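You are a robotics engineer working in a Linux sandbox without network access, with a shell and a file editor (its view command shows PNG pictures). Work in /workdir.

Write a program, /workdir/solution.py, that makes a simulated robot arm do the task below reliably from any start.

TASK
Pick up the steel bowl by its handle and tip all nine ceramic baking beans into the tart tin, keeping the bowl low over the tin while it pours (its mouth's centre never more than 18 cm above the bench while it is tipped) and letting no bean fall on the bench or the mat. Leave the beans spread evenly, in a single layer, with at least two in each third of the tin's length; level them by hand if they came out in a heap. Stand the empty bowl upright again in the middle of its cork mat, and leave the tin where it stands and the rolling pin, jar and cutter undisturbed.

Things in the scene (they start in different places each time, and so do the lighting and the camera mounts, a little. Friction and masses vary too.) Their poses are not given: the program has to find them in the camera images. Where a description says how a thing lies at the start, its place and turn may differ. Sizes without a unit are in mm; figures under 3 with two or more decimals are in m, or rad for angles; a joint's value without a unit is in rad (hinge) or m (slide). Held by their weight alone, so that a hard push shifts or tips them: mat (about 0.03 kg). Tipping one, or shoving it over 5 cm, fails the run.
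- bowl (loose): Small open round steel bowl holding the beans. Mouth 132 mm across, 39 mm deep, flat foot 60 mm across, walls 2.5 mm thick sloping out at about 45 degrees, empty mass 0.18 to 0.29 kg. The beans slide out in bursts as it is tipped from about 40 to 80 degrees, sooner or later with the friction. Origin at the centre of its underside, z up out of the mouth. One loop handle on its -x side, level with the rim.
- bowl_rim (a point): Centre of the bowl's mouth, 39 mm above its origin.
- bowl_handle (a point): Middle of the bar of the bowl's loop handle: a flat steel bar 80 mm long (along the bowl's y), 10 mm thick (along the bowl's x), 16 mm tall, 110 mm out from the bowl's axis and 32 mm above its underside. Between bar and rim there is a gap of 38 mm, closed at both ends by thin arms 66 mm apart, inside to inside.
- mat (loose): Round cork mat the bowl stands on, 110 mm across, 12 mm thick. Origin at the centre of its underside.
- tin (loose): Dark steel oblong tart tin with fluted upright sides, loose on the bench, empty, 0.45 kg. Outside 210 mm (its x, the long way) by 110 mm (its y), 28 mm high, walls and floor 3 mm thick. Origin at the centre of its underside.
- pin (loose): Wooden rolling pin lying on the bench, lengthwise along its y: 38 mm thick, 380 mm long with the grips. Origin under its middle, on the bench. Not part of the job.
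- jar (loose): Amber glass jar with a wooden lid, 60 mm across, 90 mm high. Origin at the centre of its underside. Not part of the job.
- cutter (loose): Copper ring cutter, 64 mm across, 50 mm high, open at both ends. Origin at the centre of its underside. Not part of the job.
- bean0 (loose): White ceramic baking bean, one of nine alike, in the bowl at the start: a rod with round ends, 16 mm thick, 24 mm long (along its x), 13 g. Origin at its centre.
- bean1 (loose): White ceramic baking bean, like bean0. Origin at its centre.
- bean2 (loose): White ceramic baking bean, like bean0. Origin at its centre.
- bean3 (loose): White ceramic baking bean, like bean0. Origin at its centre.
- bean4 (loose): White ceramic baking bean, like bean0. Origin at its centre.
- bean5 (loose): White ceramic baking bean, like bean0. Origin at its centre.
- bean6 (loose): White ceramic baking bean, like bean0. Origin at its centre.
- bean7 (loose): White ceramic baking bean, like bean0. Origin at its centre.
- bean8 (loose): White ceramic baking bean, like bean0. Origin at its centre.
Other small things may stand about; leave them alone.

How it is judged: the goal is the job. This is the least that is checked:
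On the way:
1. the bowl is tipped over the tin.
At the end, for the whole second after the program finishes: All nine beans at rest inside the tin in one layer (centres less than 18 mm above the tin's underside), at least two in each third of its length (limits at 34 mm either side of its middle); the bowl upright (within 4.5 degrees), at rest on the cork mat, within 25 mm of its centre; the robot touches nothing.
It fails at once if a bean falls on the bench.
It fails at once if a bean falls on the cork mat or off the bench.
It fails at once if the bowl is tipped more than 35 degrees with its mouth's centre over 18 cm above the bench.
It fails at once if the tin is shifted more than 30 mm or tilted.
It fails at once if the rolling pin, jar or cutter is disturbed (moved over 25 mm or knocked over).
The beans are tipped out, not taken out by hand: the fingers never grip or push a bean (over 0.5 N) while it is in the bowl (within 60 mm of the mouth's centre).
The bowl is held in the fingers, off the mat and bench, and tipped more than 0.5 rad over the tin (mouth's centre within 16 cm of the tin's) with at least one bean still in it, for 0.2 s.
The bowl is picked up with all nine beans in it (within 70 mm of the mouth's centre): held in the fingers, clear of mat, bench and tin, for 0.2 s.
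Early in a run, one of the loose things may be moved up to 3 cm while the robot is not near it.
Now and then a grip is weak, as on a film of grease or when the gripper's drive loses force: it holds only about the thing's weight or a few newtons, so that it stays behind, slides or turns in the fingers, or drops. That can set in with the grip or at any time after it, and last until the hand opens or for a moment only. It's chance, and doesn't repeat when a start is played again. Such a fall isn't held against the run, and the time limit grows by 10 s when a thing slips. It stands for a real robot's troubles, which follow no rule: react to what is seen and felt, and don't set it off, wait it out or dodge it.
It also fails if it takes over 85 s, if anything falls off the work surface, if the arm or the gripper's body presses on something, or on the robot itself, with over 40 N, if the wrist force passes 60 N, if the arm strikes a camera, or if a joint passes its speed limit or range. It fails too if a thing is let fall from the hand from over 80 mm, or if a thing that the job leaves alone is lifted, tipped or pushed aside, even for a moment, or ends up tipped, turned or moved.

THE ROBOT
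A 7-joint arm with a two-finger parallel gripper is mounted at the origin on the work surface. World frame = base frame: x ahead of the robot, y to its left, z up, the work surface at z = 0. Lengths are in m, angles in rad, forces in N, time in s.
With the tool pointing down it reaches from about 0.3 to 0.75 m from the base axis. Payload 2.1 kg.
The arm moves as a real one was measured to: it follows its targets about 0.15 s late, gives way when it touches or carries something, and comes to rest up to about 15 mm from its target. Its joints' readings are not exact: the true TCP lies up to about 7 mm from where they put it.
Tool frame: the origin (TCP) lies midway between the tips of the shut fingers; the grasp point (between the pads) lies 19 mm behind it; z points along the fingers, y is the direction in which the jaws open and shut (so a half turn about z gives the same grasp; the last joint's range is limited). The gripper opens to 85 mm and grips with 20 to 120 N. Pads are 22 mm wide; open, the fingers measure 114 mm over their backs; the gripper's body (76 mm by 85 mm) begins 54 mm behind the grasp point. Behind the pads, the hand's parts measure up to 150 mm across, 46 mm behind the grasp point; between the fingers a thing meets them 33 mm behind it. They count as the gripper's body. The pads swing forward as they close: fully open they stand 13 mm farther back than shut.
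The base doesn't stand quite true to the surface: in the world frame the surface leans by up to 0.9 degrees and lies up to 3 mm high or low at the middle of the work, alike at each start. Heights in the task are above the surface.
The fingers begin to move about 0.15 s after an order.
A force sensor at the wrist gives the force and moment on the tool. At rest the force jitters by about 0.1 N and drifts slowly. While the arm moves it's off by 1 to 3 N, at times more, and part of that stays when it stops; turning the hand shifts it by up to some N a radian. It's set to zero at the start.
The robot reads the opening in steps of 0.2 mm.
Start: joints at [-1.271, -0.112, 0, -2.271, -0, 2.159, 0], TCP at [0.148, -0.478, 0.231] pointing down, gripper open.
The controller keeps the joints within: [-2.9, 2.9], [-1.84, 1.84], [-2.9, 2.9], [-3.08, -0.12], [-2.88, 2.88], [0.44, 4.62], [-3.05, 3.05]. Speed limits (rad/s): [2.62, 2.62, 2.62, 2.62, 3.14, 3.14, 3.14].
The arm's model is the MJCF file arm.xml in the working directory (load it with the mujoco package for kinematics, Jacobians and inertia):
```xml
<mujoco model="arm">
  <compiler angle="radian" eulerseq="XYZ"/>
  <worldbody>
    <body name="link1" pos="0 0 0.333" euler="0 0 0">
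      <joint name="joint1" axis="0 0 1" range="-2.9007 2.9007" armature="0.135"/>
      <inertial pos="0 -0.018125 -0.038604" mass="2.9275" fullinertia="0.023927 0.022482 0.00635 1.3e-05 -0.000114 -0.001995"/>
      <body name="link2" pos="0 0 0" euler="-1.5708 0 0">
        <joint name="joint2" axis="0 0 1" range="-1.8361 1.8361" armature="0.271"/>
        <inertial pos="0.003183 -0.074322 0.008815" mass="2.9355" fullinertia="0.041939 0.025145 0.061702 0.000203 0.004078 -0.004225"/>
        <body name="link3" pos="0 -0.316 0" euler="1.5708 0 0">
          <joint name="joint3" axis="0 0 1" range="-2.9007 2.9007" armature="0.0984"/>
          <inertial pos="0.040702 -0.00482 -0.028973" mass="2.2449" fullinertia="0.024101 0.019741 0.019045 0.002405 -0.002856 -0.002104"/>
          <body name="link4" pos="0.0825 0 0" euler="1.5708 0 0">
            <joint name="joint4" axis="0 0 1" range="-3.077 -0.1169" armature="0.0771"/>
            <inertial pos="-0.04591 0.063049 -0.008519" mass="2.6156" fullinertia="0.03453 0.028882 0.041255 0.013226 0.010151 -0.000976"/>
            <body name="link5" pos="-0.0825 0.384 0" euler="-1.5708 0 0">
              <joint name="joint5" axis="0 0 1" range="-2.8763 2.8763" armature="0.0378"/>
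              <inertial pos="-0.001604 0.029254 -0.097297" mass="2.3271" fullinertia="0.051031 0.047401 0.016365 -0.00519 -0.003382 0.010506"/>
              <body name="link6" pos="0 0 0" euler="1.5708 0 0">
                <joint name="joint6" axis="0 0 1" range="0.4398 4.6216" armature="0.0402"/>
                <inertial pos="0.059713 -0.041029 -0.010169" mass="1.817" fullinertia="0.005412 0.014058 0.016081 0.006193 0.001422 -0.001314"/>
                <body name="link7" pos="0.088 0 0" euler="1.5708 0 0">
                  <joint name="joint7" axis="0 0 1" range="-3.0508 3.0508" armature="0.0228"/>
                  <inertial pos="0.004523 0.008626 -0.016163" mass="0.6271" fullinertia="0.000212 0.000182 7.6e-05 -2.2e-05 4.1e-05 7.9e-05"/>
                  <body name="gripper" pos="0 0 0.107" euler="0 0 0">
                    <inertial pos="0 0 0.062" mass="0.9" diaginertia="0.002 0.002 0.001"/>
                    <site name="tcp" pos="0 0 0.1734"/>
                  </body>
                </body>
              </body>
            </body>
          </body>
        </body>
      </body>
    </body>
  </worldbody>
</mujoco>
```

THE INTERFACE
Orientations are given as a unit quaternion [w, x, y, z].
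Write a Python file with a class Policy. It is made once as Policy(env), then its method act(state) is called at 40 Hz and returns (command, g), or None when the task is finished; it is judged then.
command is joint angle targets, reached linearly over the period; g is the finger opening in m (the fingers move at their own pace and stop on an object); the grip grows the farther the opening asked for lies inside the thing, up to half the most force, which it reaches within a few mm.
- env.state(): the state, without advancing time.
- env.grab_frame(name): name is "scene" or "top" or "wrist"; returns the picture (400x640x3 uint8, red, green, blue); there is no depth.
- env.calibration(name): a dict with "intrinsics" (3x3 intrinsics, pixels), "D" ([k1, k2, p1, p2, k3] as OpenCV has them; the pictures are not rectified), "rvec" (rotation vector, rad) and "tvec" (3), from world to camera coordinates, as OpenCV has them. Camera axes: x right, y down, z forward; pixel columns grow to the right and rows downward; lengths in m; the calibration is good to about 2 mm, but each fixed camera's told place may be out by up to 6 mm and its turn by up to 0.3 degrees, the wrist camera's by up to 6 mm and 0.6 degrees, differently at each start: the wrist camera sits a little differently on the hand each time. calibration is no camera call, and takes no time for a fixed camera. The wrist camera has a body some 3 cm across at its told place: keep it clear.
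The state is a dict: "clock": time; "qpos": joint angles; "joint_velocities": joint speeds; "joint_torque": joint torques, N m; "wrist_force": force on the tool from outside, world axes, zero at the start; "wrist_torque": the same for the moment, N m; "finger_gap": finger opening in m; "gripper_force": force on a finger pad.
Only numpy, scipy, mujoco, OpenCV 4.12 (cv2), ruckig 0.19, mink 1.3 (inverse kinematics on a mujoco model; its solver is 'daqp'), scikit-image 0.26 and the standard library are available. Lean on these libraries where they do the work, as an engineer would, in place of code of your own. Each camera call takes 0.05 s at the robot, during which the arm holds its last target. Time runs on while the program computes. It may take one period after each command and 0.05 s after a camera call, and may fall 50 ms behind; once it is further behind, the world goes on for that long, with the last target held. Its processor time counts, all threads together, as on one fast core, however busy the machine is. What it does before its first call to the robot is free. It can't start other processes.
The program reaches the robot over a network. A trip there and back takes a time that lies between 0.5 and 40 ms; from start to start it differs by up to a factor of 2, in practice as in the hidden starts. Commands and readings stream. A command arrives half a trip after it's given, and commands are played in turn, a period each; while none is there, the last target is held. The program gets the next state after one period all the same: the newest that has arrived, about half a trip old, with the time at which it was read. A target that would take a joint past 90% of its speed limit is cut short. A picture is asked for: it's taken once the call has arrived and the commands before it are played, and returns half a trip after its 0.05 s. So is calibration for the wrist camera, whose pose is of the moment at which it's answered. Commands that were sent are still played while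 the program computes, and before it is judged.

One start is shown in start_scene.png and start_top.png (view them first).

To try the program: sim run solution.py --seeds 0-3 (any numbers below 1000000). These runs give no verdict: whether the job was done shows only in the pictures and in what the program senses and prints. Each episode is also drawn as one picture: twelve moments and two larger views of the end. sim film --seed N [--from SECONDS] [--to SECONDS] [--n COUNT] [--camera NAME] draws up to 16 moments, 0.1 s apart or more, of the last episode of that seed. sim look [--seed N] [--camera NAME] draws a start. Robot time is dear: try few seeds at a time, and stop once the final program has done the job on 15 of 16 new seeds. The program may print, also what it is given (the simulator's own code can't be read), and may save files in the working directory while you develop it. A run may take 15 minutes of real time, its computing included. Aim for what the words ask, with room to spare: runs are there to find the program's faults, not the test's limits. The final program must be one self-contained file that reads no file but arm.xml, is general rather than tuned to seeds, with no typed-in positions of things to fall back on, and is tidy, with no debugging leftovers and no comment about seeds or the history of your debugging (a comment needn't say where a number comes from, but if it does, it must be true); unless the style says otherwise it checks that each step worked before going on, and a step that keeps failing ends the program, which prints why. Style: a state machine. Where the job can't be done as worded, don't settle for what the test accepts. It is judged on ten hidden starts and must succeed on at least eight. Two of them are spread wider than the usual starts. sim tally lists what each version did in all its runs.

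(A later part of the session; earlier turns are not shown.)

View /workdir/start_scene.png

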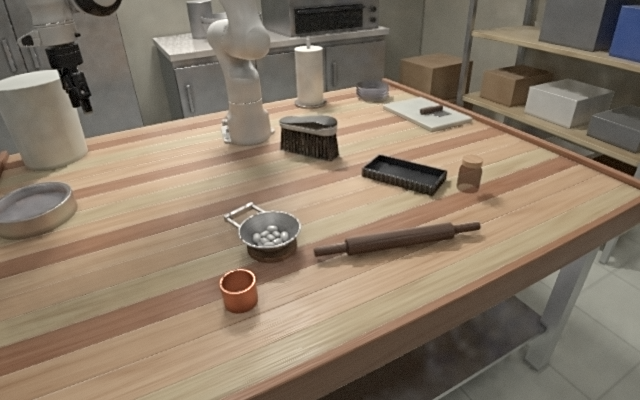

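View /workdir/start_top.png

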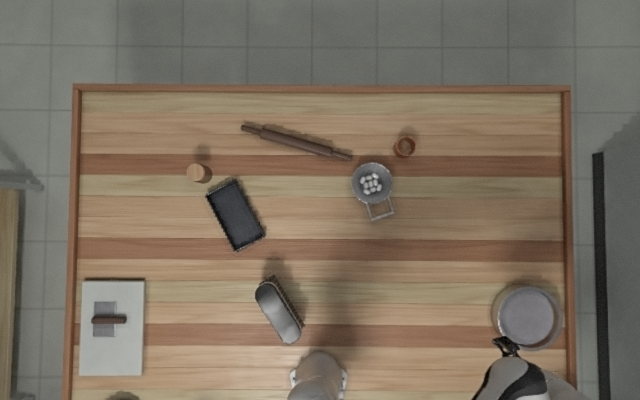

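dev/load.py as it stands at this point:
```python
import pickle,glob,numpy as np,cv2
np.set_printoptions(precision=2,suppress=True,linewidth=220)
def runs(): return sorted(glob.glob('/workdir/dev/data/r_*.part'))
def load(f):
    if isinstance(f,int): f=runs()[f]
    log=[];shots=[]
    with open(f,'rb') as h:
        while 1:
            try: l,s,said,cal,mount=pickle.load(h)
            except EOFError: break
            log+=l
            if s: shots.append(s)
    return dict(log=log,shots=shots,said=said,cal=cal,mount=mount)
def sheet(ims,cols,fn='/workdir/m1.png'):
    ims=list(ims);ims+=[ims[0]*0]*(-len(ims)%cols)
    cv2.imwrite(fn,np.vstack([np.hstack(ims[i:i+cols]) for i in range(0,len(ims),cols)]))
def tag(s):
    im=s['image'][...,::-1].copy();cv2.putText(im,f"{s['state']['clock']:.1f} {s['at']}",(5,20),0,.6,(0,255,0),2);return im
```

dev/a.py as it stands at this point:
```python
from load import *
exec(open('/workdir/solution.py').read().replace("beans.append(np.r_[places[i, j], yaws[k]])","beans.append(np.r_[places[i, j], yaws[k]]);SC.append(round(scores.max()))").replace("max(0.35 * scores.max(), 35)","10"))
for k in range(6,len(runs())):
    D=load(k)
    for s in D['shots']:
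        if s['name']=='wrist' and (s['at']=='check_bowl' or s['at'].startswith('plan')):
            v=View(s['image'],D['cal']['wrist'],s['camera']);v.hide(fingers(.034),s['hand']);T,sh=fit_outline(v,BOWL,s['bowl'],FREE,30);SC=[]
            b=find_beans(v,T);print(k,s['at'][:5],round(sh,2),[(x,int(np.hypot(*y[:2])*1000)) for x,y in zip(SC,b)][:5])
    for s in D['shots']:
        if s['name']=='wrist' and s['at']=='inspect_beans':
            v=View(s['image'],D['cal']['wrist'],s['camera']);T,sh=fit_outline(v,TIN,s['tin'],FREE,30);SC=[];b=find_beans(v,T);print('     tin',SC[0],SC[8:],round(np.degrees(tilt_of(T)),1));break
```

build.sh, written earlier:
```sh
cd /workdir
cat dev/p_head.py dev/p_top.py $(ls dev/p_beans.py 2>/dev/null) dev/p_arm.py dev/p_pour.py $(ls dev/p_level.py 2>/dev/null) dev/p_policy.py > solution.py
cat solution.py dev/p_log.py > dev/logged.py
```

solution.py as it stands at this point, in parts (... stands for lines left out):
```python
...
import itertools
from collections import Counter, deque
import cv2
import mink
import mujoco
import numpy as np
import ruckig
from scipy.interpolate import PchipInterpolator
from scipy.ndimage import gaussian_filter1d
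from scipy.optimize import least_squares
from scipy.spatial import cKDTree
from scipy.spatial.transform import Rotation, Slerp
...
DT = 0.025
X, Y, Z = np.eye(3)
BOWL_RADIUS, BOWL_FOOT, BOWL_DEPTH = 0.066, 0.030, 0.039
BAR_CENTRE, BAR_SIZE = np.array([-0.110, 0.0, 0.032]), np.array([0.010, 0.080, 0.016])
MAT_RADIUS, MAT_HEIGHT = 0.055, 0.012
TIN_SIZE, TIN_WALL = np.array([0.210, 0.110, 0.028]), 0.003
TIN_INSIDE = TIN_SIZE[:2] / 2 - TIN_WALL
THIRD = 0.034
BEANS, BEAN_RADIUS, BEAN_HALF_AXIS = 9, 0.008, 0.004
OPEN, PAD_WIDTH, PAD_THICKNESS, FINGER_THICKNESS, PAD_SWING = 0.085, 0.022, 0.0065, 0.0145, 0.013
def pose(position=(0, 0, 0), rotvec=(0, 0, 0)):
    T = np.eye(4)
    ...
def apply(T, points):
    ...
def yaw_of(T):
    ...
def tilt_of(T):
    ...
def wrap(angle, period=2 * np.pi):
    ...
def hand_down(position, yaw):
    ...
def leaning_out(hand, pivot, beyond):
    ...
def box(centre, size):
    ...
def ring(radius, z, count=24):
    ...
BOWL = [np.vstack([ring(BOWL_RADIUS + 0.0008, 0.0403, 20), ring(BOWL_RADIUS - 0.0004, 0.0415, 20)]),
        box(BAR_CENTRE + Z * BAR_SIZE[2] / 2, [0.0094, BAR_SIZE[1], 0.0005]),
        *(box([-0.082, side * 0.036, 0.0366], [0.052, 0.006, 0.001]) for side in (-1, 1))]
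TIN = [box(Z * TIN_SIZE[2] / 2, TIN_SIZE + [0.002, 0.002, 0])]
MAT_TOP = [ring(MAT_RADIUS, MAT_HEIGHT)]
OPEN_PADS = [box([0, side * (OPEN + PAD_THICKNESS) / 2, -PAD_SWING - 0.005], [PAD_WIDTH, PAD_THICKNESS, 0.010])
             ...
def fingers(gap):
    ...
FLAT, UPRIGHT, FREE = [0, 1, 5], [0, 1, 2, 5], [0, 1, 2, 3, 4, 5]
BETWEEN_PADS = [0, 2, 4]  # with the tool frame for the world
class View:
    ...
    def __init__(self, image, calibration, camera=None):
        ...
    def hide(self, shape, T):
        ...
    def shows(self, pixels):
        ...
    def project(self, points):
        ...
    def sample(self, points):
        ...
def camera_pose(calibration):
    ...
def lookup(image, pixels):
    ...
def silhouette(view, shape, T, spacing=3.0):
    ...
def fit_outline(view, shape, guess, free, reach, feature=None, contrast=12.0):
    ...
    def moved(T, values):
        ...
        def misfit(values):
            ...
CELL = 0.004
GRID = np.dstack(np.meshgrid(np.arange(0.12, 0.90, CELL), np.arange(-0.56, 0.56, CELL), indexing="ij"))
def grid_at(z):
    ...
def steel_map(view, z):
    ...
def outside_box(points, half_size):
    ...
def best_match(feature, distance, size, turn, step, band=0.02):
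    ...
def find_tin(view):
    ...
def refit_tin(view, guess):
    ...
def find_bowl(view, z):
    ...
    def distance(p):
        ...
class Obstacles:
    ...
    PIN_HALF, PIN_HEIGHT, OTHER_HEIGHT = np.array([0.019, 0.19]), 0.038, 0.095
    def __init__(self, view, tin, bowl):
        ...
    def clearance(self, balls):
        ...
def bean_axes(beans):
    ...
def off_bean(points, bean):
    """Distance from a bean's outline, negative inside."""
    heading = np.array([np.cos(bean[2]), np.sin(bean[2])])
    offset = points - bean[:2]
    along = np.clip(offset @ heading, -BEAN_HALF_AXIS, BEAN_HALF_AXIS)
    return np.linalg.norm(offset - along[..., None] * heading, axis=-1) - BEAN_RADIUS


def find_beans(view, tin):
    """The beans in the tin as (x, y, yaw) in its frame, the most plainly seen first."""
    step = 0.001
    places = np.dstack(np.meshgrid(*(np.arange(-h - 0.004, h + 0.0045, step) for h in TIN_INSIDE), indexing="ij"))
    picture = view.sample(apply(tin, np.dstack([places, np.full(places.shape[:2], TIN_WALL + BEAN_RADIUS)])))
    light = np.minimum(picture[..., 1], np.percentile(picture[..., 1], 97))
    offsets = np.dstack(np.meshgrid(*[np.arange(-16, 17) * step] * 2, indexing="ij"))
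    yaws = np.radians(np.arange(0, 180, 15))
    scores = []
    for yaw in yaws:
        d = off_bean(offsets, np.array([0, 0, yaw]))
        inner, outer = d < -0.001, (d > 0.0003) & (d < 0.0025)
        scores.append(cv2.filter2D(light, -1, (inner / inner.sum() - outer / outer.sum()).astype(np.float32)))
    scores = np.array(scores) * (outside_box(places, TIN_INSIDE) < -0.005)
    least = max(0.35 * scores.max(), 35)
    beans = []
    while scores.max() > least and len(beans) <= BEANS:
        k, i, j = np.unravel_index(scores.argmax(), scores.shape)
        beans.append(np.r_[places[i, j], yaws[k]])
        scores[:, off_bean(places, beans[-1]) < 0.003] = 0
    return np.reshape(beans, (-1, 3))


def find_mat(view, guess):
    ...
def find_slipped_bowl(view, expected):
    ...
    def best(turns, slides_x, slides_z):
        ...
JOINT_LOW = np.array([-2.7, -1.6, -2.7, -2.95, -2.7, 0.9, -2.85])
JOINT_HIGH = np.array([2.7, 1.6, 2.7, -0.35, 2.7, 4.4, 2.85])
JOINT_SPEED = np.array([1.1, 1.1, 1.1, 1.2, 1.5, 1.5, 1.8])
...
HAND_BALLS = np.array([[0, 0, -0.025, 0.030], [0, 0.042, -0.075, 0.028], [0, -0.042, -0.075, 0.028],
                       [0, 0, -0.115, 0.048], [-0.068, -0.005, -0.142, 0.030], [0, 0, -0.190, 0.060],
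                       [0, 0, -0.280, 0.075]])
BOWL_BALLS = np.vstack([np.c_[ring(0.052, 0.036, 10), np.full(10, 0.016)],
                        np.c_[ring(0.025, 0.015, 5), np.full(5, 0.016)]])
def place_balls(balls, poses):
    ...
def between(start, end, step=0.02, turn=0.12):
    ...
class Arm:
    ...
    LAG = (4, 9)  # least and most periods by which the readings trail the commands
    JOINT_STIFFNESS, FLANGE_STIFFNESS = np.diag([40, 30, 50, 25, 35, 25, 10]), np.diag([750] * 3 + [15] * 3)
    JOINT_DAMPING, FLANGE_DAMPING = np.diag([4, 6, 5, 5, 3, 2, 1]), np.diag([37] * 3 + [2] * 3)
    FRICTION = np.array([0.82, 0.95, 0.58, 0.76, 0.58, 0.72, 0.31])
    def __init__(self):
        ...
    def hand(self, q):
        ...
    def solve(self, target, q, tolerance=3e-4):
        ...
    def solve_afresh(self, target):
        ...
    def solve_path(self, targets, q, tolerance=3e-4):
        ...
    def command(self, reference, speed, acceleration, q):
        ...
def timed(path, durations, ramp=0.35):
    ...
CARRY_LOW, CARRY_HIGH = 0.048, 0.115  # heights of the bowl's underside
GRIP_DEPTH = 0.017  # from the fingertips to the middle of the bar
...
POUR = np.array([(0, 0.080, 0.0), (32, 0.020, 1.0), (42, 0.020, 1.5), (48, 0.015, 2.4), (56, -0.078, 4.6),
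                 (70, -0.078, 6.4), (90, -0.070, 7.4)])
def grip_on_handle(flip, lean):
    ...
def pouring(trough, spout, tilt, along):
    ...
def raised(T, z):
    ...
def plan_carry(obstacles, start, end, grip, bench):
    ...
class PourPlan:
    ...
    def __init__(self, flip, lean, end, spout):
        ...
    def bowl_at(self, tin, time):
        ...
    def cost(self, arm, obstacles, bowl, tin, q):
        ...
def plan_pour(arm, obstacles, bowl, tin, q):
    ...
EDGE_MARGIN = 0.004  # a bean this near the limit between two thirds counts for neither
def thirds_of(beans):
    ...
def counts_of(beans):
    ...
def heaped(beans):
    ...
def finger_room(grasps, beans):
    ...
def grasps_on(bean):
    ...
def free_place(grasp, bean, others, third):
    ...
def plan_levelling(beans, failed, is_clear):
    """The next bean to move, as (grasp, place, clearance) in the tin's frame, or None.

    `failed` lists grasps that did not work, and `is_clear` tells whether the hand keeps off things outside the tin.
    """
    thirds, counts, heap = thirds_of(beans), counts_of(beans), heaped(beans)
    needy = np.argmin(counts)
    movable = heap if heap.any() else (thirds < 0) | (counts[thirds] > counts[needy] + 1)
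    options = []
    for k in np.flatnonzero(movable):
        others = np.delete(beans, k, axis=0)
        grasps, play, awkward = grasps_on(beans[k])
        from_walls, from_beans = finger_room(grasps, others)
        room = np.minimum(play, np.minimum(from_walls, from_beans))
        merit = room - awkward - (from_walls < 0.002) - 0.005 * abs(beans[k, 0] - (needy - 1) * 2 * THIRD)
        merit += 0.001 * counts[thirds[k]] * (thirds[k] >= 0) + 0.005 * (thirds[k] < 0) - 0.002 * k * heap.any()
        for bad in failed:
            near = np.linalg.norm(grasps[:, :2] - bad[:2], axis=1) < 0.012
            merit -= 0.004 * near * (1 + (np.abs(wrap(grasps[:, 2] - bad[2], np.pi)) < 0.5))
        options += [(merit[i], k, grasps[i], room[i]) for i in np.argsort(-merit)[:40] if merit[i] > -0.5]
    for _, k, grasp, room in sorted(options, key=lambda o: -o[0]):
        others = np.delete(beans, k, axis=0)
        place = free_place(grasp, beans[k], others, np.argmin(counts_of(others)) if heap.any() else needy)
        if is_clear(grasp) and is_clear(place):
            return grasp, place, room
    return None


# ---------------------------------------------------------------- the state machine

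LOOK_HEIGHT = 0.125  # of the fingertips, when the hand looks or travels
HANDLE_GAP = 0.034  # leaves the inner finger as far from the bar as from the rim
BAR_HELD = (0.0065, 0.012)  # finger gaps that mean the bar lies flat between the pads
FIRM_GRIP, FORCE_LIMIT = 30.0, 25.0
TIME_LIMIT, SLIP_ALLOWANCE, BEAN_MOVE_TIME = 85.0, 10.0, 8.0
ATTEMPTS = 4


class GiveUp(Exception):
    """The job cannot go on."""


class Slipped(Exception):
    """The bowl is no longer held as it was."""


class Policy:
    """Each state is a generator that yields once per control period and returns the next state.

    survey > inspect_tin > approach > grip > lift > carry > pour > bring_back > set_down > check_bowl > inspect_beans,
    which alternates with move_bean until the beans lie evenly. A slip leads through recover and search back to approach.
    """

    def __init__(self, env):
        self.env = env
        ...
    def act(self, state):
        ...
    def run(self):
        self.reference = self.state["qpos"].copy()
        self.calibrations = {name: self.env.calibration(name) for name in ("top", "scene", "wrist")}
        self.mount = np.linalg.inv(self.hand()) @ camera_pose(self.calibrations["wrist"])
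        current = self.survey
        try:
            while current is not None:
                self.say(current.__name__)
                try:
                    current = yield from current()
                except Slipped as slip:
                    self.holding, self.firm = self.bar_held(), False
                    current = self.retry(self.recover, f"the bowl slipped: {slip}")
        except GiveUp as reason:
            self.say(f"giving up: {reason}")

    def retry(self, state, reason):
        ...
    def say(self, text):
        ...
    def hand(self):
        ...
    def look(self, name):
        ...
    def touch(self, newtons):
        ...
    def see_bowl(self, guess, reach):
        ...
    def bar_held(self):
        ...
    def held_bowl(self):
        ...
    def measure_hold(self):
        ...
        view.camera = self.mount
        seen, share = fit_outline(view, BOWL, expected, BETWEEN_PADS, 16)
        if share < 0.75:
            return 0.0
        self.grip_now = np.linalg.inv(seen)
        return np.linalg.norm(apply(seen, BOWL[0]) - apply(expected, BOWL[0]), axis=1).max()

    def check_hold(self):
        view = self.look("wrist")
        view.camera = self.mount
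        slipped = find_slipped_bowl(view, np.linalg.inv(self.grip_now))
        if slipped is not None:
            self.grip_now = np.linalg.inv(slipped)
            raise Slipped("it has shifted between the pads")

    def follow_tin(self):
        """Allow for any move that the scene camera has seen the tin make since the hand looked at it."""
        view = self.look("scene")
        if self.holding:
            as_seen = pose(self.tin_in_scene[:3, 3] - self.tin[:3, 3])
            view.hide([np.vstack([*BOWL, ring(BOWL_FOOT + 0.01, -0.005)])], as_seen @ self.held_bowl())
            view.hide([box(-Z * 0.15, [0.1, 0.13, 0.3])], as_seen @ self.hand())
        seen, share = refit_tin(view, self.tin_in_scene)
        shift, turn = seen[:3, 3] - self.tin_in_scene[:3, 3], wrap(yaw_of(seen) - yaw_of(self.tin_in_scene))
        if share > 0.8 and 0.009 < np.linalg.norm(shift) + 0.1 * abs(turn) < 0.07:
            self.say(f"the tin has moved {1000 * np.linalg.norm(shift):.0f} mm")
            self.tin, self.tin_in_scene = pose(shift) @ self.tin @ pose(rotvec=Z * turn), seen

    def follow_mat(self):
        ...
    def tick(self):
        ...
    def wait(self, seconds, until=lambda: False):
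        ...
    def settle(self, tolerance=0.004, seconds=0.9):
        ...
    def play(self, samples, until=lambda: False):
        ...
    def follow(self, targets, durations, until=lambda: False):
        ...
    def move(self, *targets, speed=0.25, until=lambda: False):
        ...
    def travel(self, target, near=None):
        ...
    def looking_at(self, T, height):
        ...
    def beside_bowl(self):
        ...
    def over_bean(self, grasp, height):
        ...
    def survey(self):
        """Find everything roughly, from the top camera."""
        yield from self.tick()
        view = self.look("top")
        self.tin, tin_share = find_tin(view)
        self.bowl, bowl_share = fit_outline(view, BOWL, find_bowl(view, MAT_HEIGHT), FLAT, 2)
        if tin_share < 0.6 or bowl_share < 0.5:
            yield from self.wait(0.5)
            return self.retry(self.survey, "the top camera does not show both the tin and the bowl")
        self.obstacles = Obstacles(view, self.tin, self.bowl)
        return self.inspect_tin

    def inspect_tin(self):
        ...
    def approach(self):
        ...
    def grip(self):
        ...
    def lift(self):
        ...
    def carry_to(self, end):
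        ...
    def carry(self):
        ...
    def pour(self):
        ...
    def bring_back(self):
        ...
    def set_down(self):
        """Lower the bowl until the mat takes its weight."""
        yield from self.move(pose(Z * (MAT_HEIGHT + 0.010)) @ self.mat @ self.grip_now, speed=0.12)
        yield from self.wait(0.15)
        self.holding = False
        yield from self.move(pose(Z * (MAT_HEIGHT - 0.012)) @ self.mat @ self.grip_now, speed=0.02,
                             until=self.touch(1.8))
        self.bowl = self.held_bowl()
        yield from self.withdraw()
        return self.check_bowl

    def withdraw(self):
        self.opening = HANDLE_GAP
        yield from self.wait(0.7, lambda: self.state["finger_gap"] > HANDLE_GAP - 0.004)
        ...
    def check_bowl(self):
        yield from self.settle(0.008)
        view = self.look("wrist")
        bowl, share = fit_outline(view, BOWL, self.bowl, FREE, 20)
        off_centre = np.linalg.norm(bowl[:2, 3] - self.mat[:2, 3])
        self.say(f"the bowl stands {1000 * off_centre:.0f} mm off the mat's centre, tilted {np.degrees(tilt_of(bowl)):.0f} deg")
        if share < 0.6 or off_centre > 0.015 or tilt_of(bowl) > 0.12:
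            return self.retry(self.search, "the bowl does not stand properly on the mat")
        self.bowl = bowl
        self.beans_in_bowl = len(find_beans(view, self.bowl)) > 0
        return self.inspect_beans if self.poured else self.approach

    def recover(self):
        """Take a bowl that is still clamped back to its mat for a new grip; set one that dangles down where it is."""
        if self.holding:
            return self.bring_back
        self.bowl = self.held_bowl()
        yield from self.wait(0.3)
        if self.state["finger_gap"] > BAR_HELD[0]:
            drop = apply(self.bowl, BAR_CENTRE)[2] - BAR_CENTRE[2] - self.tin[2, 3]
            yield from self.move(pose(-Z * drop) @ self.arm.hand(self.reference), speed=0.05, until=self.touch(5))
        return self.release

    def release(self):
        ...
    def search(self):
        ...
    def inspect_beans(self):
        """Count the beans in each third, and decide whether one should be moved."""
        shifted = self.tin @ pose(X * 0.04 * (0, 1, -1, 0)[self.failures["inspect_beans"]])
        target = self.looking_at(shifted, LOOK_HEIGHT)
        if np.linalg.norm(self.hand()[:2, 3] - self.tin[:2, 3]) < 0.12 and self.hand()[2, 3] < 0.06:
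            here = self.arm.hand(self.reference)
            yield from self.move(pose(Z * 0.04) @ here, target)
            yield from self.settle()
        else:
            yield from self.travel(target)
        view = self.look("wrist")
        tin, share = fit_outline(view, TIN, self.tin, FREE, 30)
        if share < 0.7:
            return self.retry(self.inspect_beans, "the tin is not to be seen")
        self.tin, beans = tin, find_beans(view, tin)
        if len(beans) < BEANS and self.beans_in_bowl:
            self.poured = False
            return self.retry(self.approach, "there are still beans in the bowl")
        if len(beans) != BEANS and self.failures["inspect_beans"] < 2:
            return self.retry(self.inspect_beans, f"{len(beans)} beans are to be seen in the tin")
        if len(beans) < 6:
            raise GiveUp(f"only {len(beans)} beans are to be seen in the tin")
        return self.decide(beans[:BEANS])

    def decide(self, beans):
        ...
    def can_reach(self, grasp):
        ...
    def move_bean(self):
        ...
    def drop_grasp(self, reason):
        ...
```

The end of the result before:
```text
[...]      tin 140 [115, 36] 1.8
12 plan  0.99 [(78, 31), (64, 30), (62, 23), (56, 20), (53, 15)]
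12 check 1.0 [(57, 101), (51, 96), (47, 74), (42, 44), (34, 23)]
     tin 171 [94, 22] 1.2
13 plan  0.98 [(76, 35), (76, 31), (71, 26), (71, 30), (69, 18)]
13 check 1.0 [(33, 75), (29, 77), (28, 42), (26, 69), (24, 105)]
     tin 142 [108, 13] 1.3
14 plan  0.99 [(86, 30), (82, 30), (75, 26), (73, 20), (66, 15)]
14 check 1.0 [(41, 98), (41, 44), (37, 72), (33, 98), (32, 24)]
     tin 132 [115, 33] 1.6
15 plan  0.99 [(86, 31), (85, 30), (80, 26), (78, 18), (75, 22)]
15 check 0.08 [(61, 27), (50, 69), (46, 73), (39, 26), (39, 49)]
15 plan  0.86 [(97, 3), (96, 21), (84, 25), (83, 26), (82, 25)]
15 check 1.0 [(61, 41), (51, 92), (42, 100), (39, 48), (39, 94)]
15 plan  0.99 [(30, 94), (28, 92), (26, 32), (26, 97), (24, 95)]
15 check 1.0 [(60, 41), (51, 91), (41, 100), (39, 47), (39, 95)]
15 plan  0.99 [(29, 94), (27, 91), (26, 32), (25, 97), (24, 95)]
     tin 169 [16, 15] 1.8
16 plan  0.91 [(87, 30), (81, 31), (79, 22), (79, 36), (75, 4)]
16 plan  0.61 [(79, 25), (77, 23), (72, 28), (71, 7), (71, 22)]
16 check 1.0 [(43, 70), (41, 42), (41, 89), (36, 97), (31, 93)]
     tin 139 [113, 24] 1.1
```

```bash
cd /workdir; python - <<'E'
s=open('dev/p_beans.py').read()
s=s.replace("def find_beans(view, tin):","def find_beans(view, tin, contrast=35.0):").replace("max(0.35 * scores.max(), 35)","max(0.38 * scores.max(), contrast)")
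open('dev/p_beans.py','w').write(s)
s=open('dev/p_policy.py').read()
s=s.replace("len(find_beans(view, self.bowl)) > 0","any(np.hypot(x, y) < 0.025 for x, y, _ in find_beans(view, bowl, contrast=50))")
s=s.replace('''if len(beans) < BEANS and self.beans_in_bowl:''','''if len(beans) < BEANS and self.beans_in_bowl and not self.failures["approach"]:''')
s=s.replace("self.holding, self.firm = self.bar_held(), False","self.holding = self.firm = False")
s=s.replace('''        if self.holding:
            return self.bring_back
        self.bowl = self.held_bowl()
        yield from self.wait(0.3)
''','''        self.bowl = self.held_bowl()
        yield from self.wait(0.4)
        if self.bar_held() and self.state["gripper_force"] > 1:
            self.holding = True
            self.notice_shift()
            return self.bring_back
''')
a=s.index("    def check_hold");b=s.index("    def follow_tin")
s=s[:a]+'''    def notice_shift(self):
        """Look whether the bowl has turned or slid between the pads, and allow for it if so."""
        view = self.look("wrist")
        view.camera = self.mount
        slipped = find_slipped_bowl(view, np.linalg.inv(self.grip_now))
        if slipped is not None:
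            self.grip_now = np.linalg.inv(slipped)
        return slipped is not None

    def check_hold(self):
        if self.notice_shift():
            raise Slipped("it has shifted between the pads")

'''+s[b:]
open('dev/p_policy.py','w').write(s)
E
sh dev/build.sh
cat > dev/dry.py <<'E'
import sys,io,contextlib,pickle,glob
exec(open('/workdir/solution.py').read())
np.set_printoptions(precision=2,suppress=True,linewidth=200)
cal={k:v[1] for k,v in pickle.load(open(sorted(glob.glob('dev/data/p0*'))[0],'rb')).items() if k!='st'}
class Env:
    def grab_frame(s,n): return np.zeros((400,640,3),np.uint8)
    def calibration(s,n): return cal[n]
    def state(s): return s.st
class Obstacles:
    def __init__(s,*a): pass
    def clearance(s,b): return 1.
fit_outline=lambda v,sh,g,*a,**k:(g,1.)
find_tin=lambda v:(TINP,1.);find_bowl=lambda v,z:BOWLP;find_mat=lambda v,g:(g,1.);find_slipped_bowl=lambda *a:None
def find_beans(v,T,contrast=0): return np.zeros((0,3)) if contrast else B.copy()
r=np.random.default_rng(int(sys.argv[1]));bad=0;TT=[]
for i in range(int(sys.argv[2])):
    while 1:
        t=np.r_[r.uniform(.38,.74),r.uniform(-.40,.40),0];b=np.r_[r.uniform(.45,.72),r.uniform(-.40,.40),.012]
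        if .24<np.linalg.norm(t-b)<.65 and np.linalg.norm(t)<.77 and np.linalg.norm(b)<.77: break
    TINP=pose(t,Z*r.uniform(0,np.pi));BOWLP=pose(b,Z*r.uniform(-1.3,1.3))
    c=r.choice([-.08,0,.08]);B=[]
    while len(B)<9:
        n=np.r_[np.clip(c+r.normal()*.025,-.09,.09),r.uniform(-.04,.04),r.uniform(0,3)]
        if all(np.linalg.norm(bean_axes(n)[0][:,None]-bean_axes(o)[0],axis=-1).min()>.016 for o in B): B.append(n)
    B=np.array(B);env=Env();q=np.array([-1.271,-.112,0,-2.271,0,2.159,0]);gap=.085
    out=io.StringIO();low=1;vmax=0;cmd=q;base=1;lowhi=1
    with contextlib.redirect_stdout(out):
        P=Policy(env);k=0;said=[''];P.say=lambda x:(said.append(x),print(round(k*DT,1),x))
        while 1:
            f=60. if P.opening<.0125 and gap<.017 else 0.
            env.st=dict(clock=k*DT,qpos=q,joint_velocities=q*0,wrist_force=np.zeros(3),finger_gap=gap,gripper_force=f)
            n=len(said);res=P.act(env.st)
            if res is None: break
            if said[n-1]=='move_bean' and len(said)>n:
                g,p,_=P.next_move;j=np.argmin(np.linalg.norm(B[:,:2]-g[:2],axis=1));B[j,:2]+=p[:2]-g[:2]
            vmax=max(vmax,(np.abs(res[0]-cmd)/DT/[2.62,2.62,2.62,2.62,3.14,3.14,3.14]).max());cmd=res[0]
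            q=P.reference;gap=max(P.opening,.009);k+=1
            if k%4==0:
                H=P.arm.hand(q);bl=place_balls(HAND_BALLS[1:],[H]);low=min(low,(bl[:,2]-bl[:,3]).min());base=min(base,(np.hypot(bl[:,0],bl[:,1])-bl[:,3]).min())
                if said[-1] in('inspect_tin','approach','inspect_beans') and min(np.linalg.norm(H[:2,3]-x[:2]) for x in (t,apply(BOWLP,BAR_CENTRE)))>.13: lowhi=min(lowhi,H[2,3])
    TT.append(k*DT)
    if said[-1]!='done' or low<.03 or base<.15 or lowhi<.105: bad+=1;print(i,t[:2],round(np.degrees(wrap(yaw_of(TINP)-np.arctan2(t[1],t[0]),np.pi))),b[:2],round(np.degrees(yaw_of(BOWLP))),np.array([low,base,lowhi])*1000,round(vmax,2),round(k*DT),said[-2:])
print('bad',bad,np.percentile(TT,[50,90,100]))
E
for i in 1 2 3 4; do OMP_NUM_THREADS=1 python dev/dry.py $i 50 > /tmp/dry$i.txt 2>&1 & done; wait; cat /tmp/dry?.txt
```

```bash
cd /workdir; for s in $(seq 200 223); do sim look --seed $s --camera top; done | awk '{print $2}' > /tmp/looks.txt; cat > dev/a.py <<'E'
from load import *
exec(open('/workdir/solution.py').read())
cal=load(2)['cal']['top'];arm=Arm();out=[]
for f in open('/tmp/looks.txt').read().split():
    v=View(cv2.imread(f)[...,::-1].copy(),cal)
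    tin,a=find_tin(v);bowl,b=fit_outline(v,BOWL,find_bowl(v,.012),FLAT,2);ob=Obstacles(v,tin,bowl);q=np.array([0,.3,0,-2,0,2.3,0]);p=plan_pour(arm,ob,bowl,tin,q)
    print(round(a,2),round(b,2),tin[:2,3],bowl[:2,3],round(np.degrees(yaw_of(bowl))),round(p.cost(arm,ob,bowl,tin,q),1),plan_carry(ob,bowl,p.bowl_at(tin,0),p.grip,0)[0][2,3])
    im=np.ascontiguousarray(v.image[...,::-1].astype(np.uint8))
    for pl,h in zip(ob.places,ob.heights): cv2.circle(im,v.project(np.r_[pl,.04]).astype(int).tolist(),1,(0,0,255) if h>.05 else (255,0,0),-1)
    for S,T in ((BOWL,bowl),(TIN,tin)):
        for u in v.project(apply(T,silhouette(v,S,T,1)[0])): cv2.circle(im,u.astype(int).tolist(),0,(0,255,0),-1)
    out.append(im[90:330,160:480])
sheet(out,6)
E
python dev/a.py
```

View /workdir/m1.png

```text
<string>:117: RuntimeWarning: invalid value encountered in cast
0 [ 0.58 -0.38] -87 [0.65 0.03] 43 [ 51.98 402.24 115.12] 0.78 31 ['move_bean', 'giving up: the arm cannot reach where it has to go']
11 [ 0.56 -0.34] 58 [0.65 0.12] -43 [172.   402.23 179.64] 0.43 1 ['approach', 'giving up: the arm cannot reach a place to look from']
15 [0.41 0.33] -69 [0.67 0.03] 55 [172.   401.97 143.84] 0.41 3 ['approach', 'giving up: the arm cannot reach a place to look from']
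16 [0.67 0.  ] -23 [0.61 0.36] 22 [ 51.99 402.07 118.6 ] 1.25 79 ['beans per third: [3 3 3], in a heap', 'giving up: the beans are not level, and time is up']
19 [ 0.66 -0.05] -4 [ 0.53 -0.31] 48 [172.02 402.06 166.19] 0.45 2 ['approach', 'giving up: the arm cannot reach a place to look from']
22 [0.61 0.26] -77 [ 0.56 -0.08] -65 [ 51.98 402.06 148.76] 0.85 80 ['beans per third: [3 2 4], in a heap', 'giving up: the beans are not level, and time is up']
23 [ 0.41 -0.2 ] -6 [0.67 0.26] -49 [ 51.97 282.55 120.2 ] 1.95 80 ['beans per third: [3 3 3], in a heap', 'giving up: the beans are not level, and time is up']
24 [0.4 0.2] -85 [ 0.54 -0.18] -39 [ 51.96 296.84 116.09] 0.86 51 ['move_bean', 'giving up: the arm cannot reach where it has to go']
25 [0.6  0.11] -68 [0.6  0.36] -64 [ 51.98 402.04 124.06] 1.85 77 ['beans per third: [3 3 3], in a heap', 'giving up: the beans are not level, and time is up']
39 [0.59 0.01] -63 [ 0.56 -0.38] -66 [ 51.97 398.76 117.9 ] 1.38 43 ['move_bean', 'giving up: the arm cannot reach where it has to go']
bad 10 [50.51 64.47 79.83]
2 [ 0.54 -0.28] 44 [0.7  0.12] -46 [172.01 402.14 158.24] 0.39 1 ['approach', 'giving up: the arm cannot reach a place to look from']
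14 [0.43 0.14] -57 [ 0.66 -0.04] 12 [ 51.98 284.66 171.99] 0.94 81 ['beans per third: [3 3 2], in a heap', 'giving up: the beans are not level, and time is up']
19 [0.7  0.03] 35 [0.45 0.31] -74 [172.28 402.11 148.32] 0.41 2 ['approach', 'giving up: the arm cannot reach a place to look from']
30 [ 0.61 -0.24] -17 [0.56 0.27] -45 [ 51.96 402.11 125.1 ] 1.03 81 ['beans per third: [3 2 4], in a heap', 'giving up: the beans are not level, and time is up']
32 [ 0.47 -0.05] 7 [ 0.48 -0.35] 35 [172.1  401.94 141.32] 0.43 2 ['approach', 'giving up: the arm cannot reach a place to look from']
33 [ 0.65 -0.12] -2 [0.61 0.2 ] -68 [172.02 402.07 169.23] 0.5 2 ['approach', 'giving up: the arm cannot reach a place to look from']
37 [ 0.58 -0.25] 17 [0.7  0.11] 52 [172.01 402.13 148.94] 0.52 2 ['approach', 'giving up: the arm cannot reach a place to look from']
40 [0.47 0.32] 29 [ 0.61 -0.26] 46 [ 51.99 327.36 111.14] 1.31 79 ['beans per third: [3 4 2], in a heap', 'giving up: the beans are not level, and time is up']
44 [0.48 0.37] -30 [ 0.66 -0.  ] 74 [172.   402.   146.83] 0.41 3 ['approach', 'giving up: the arm cannot reach a place to look from']
48 [ 0.46 -0.36] 21 [ 0.64 -0.11] -38 [ 51.98 356.67 115.47] 1.17 81 ['beans per third: [3 3 2], in a heap', 'giving up: the beans are not level, and time is up']
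bad 10 [50.99 69.76 81.18]
0 [ 0.41 -0.21] 44 [0.67 0.07] -10 [ 51.97 326.84 118.11] 0.89 79 ['beans per third: [3 3 3], in a heap', 'giving up: the beans are not level, and time is up']
5 [0.7  0.29] -59 [ 0.66 -0.1 ] 71 [ 47.76 402.07 122.71] 0.92 80 ['beans per third: [3 3 3], in a heap', 'giving up: the beans are not level, and time is up']
6 [0.61 0.01] 61 [0.59 0.39] -11 [172.01 402.06 152.79] 0.41 2 ['approach', 'giving up: the arm cannot reach a place to look from']
7 [ 0.64 -0.31] -54 [0.57 0.21] -66 [174.56 402.2  180.36] 0.4 2 ['approach', 'giving up: the arm cannot reach a place to look from']
9 [ 0.6  -0.02] 57 [ 0.51 -0.28] 57 [172.01 402.06 147.17] 0.41 2 ['approach', 'giving up: the arm cannot reach a place to look from']
11 [ 0.58 -0.19] -60 [0.6  0.21] -68 [172.01 402.09 168.03] 0.41 2 ['approach', 'giving up: the arm cannot reach a place to look from']
12 [ 0.64 -0.26] -51 [0.51 0.33] -49 [172.99 402.18 170.73] 0.4 2 ['approach', 'giving up: the arm cannot reach a place to look from']
13 [0.69 0.28] 34 [ 0.7  -0.32] -46 [ 48.82 402.08 110.21] 1.43 82 ['beans per third: [3 3 3], in a heap', 'giving up: the beans are not level, and time is up']
17 [ 0.67 -0.09] -9 [0.66 0.28] -46 [172.04 402.08 162.88] 0.44 2 ['approach', 'giving up: the arm cannot reach a place to look from']
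33 [ 0.63 -0.01] -62 [ 0.49 -0.35] 63 [172.04 402.07 157.28] 0.41 2 ['approach', 'giving up: the arm cannot reach a place to look from']
34 [0.47 0.27] -63 [ 0.56 -0.13] 69 [172.12 401.98 149.74] 0.41 2 ['approach', 'giving up: the arm cannot reach a place to look from']
bad 11 [51.03 64.01 81.55]
1 [ 0.49 -0.09] -35 [ 0.49 -0.37] 37 [172.01 401.96 159.97] 0.41 2 ['approach', 'giving up: the arm cannot reach a place to look from']
2 [ 0.68 -0.14] -57 [0.65 0.21] 51 [ 51.99 402.14 114.6 ] 0.99 78 ['beans per third: [3 2 4], in a heap', 'giving up: the beans are not level, and time is up']
7 [ 0.51 -0.26] -71 [0.49 0.08] 22 [ 51.98 328.19 119.77] 0.84 78 ['beans per third: [3 3 2], in a heap', 'giving up: the beans are not level, and time is up']
11 [0.45 0.25] -35 [ 0.55 -0.22] 71 [172.   401.96 148.9 ] 0.41 2 ['approach', 'giving up: the arm cannot reach a place to look from']
17 [ 0.66 -0.11] -69 [0.59 0.24] -46 [172.   402.14 159.08] 0.4 2 ['approach', 'giving up: the arm cannot reach a place to look from']
20 [0.61 0.02] -30 [0.52 0.29] 53 [ 51.97 353.88 160.59] 1.07 33 ['move_bean', 'giving up: the arm cannot reach where it has to go']
22 [ 0.48 -0.23] 59 [0.57 0.19] -64 [172.   402.05 157.02] 0.39 2 ['approach', 'giving up: the arm cannot reach a place to look from']
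24 [0.72 0.27] 62 [ 0.56 -0.02] 22 [ 48.72 402.09 110.39] 1.59 53 ['move_bean', 'giving up: the arm cannot reach where it has to go']
27 [0.53 0.33] -47 [ 0.59 -0.09] 73 [172.01 402.02 149.3 ] 0.41 3 ['approach', 'giving up: the arm cannot reach a place to look from']
29 [ 0.57 -0.11] 30 [0.71 0.09] 31 [ 51.95 402.05 153.31] 1.17 44 ['move_bean', 'giving up: the arm cannot reach where it has to go']
30 [ 0.48 -0.19] -8 [0.52 0.23] -67 [172.01 401.96 169.79] 0.53 2 ['approach', 'giving up: the arm cannot reach a place to look from']
31 [ 0.74 -0.19] 9 [0.64 0.09] 27 [ 71.97 402.16 127.39] 0.62 8 ['carry', 'giving up: the arm cannot reach where it has to go']
32 [0.39 0.17] -15 [ 0.46 -0.31] 71 [172.26 368.81 149.52] 0.41 2 ['approach', 'giving up: the arm cannot reach a place to look from']
34 [ 0.74 -0.06] 31 [ 0.54 -0.26] -25 [ 66.23 402.13 117.05] 0.61 7 ['carry', 'giving up: the arm cannot reach where it has to go']
45 [ 0.63 -0.17] -17 [0.7  0.24] 45 [ 51.98 402.09 115.91] 1.14 80 ['beans per third: [3 2 4], in a heap', 'giving up: the beans are not level, and time is up']
bad 15 [52.98 63.1  79.78]
```

```text
1.0 0.89 [ 0.48 -0.2 ] [0.53 0.22] 12 2.3 0.048
1.0 0.98 [0.5  0.11] [ 0.55 -0.28] -15 2.4 0.048
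1.0 0.88 [ 0.58 -0.16] [0.62 0.09] -9 3.4 0.115
1.0 0.98 [0.42 0.13] [ 0.52 -0.29] -31 3.6 0.048
1.0 0.77 [0.41 0.04] [ 0.64 -0.16] -28 4.3 0.048
1.0 0.82 [0.49 0.21] [ 0.52 -0.1 ] 16 6.3 0.115
0.86 0.82 [ 0.55 -0.29] [0.64 0.08] 27 1.7 0.048
1.0 0.85 [0.5  0.14] [ 0.64 -0.02] 35 1.7 0.048
1.0 0.94 [ 0.5  -0.24] [0.53 0.29] 12 3.8 0.048
1.0 0.84 [0.59 0.11] [ 0.63 -0.25] 35 2.8 0.048
1.0 0.97 [0.52 0.14] [ 0.63 -0.09] 46 1.9 0.048
1.0 0.89 [ 0.63 -0.2 ] [0.66 0.08] -22 2.9 0.048
0.95 0.75 [0.6  0.07] [ 0.67 -0.15] 47 2.2 0.048
1.0 0.86 [0.47 0.23] [ 0.55 -0.05] 17 2.6 0.048
0.97 0.75 [ 0.62 -0.25] [0.57 0.08] -16 1.8 0.048
1.0 0.85 [0.61 0.23] [ 0.59 -0.16] -7 2.4 0.048
1.0 0.88 [0.52 0.14] [ 0.56 -0.1 ] -4 5.1 0.048
1.0 0.88 [0.51 0.12] [ 0.62 -0.28] 10 2.2 0.048
1.0 0.95 [ 0.64 -0.24] [0.62 0.03] 6 4.8 0.048
0.91 0.98 [0.66 0.04] [ 0.51 -0.13] 1 2.7 0.048
0.98 0.97 [0.58 0.06] [ 0.56 -0.29] -13 2.2 0.048
0.97 0.83 [0.56 0.11] [ 0.63 -0.16] 36 2.6 0.048
0.92 0.91 [ 0.61 -0.05] [0.46 0.24] -9 3.5 0.048
1.0 0.95 [ 0.62 -0.2 ] [0.52 0.19] 15 3.6 0.048
```

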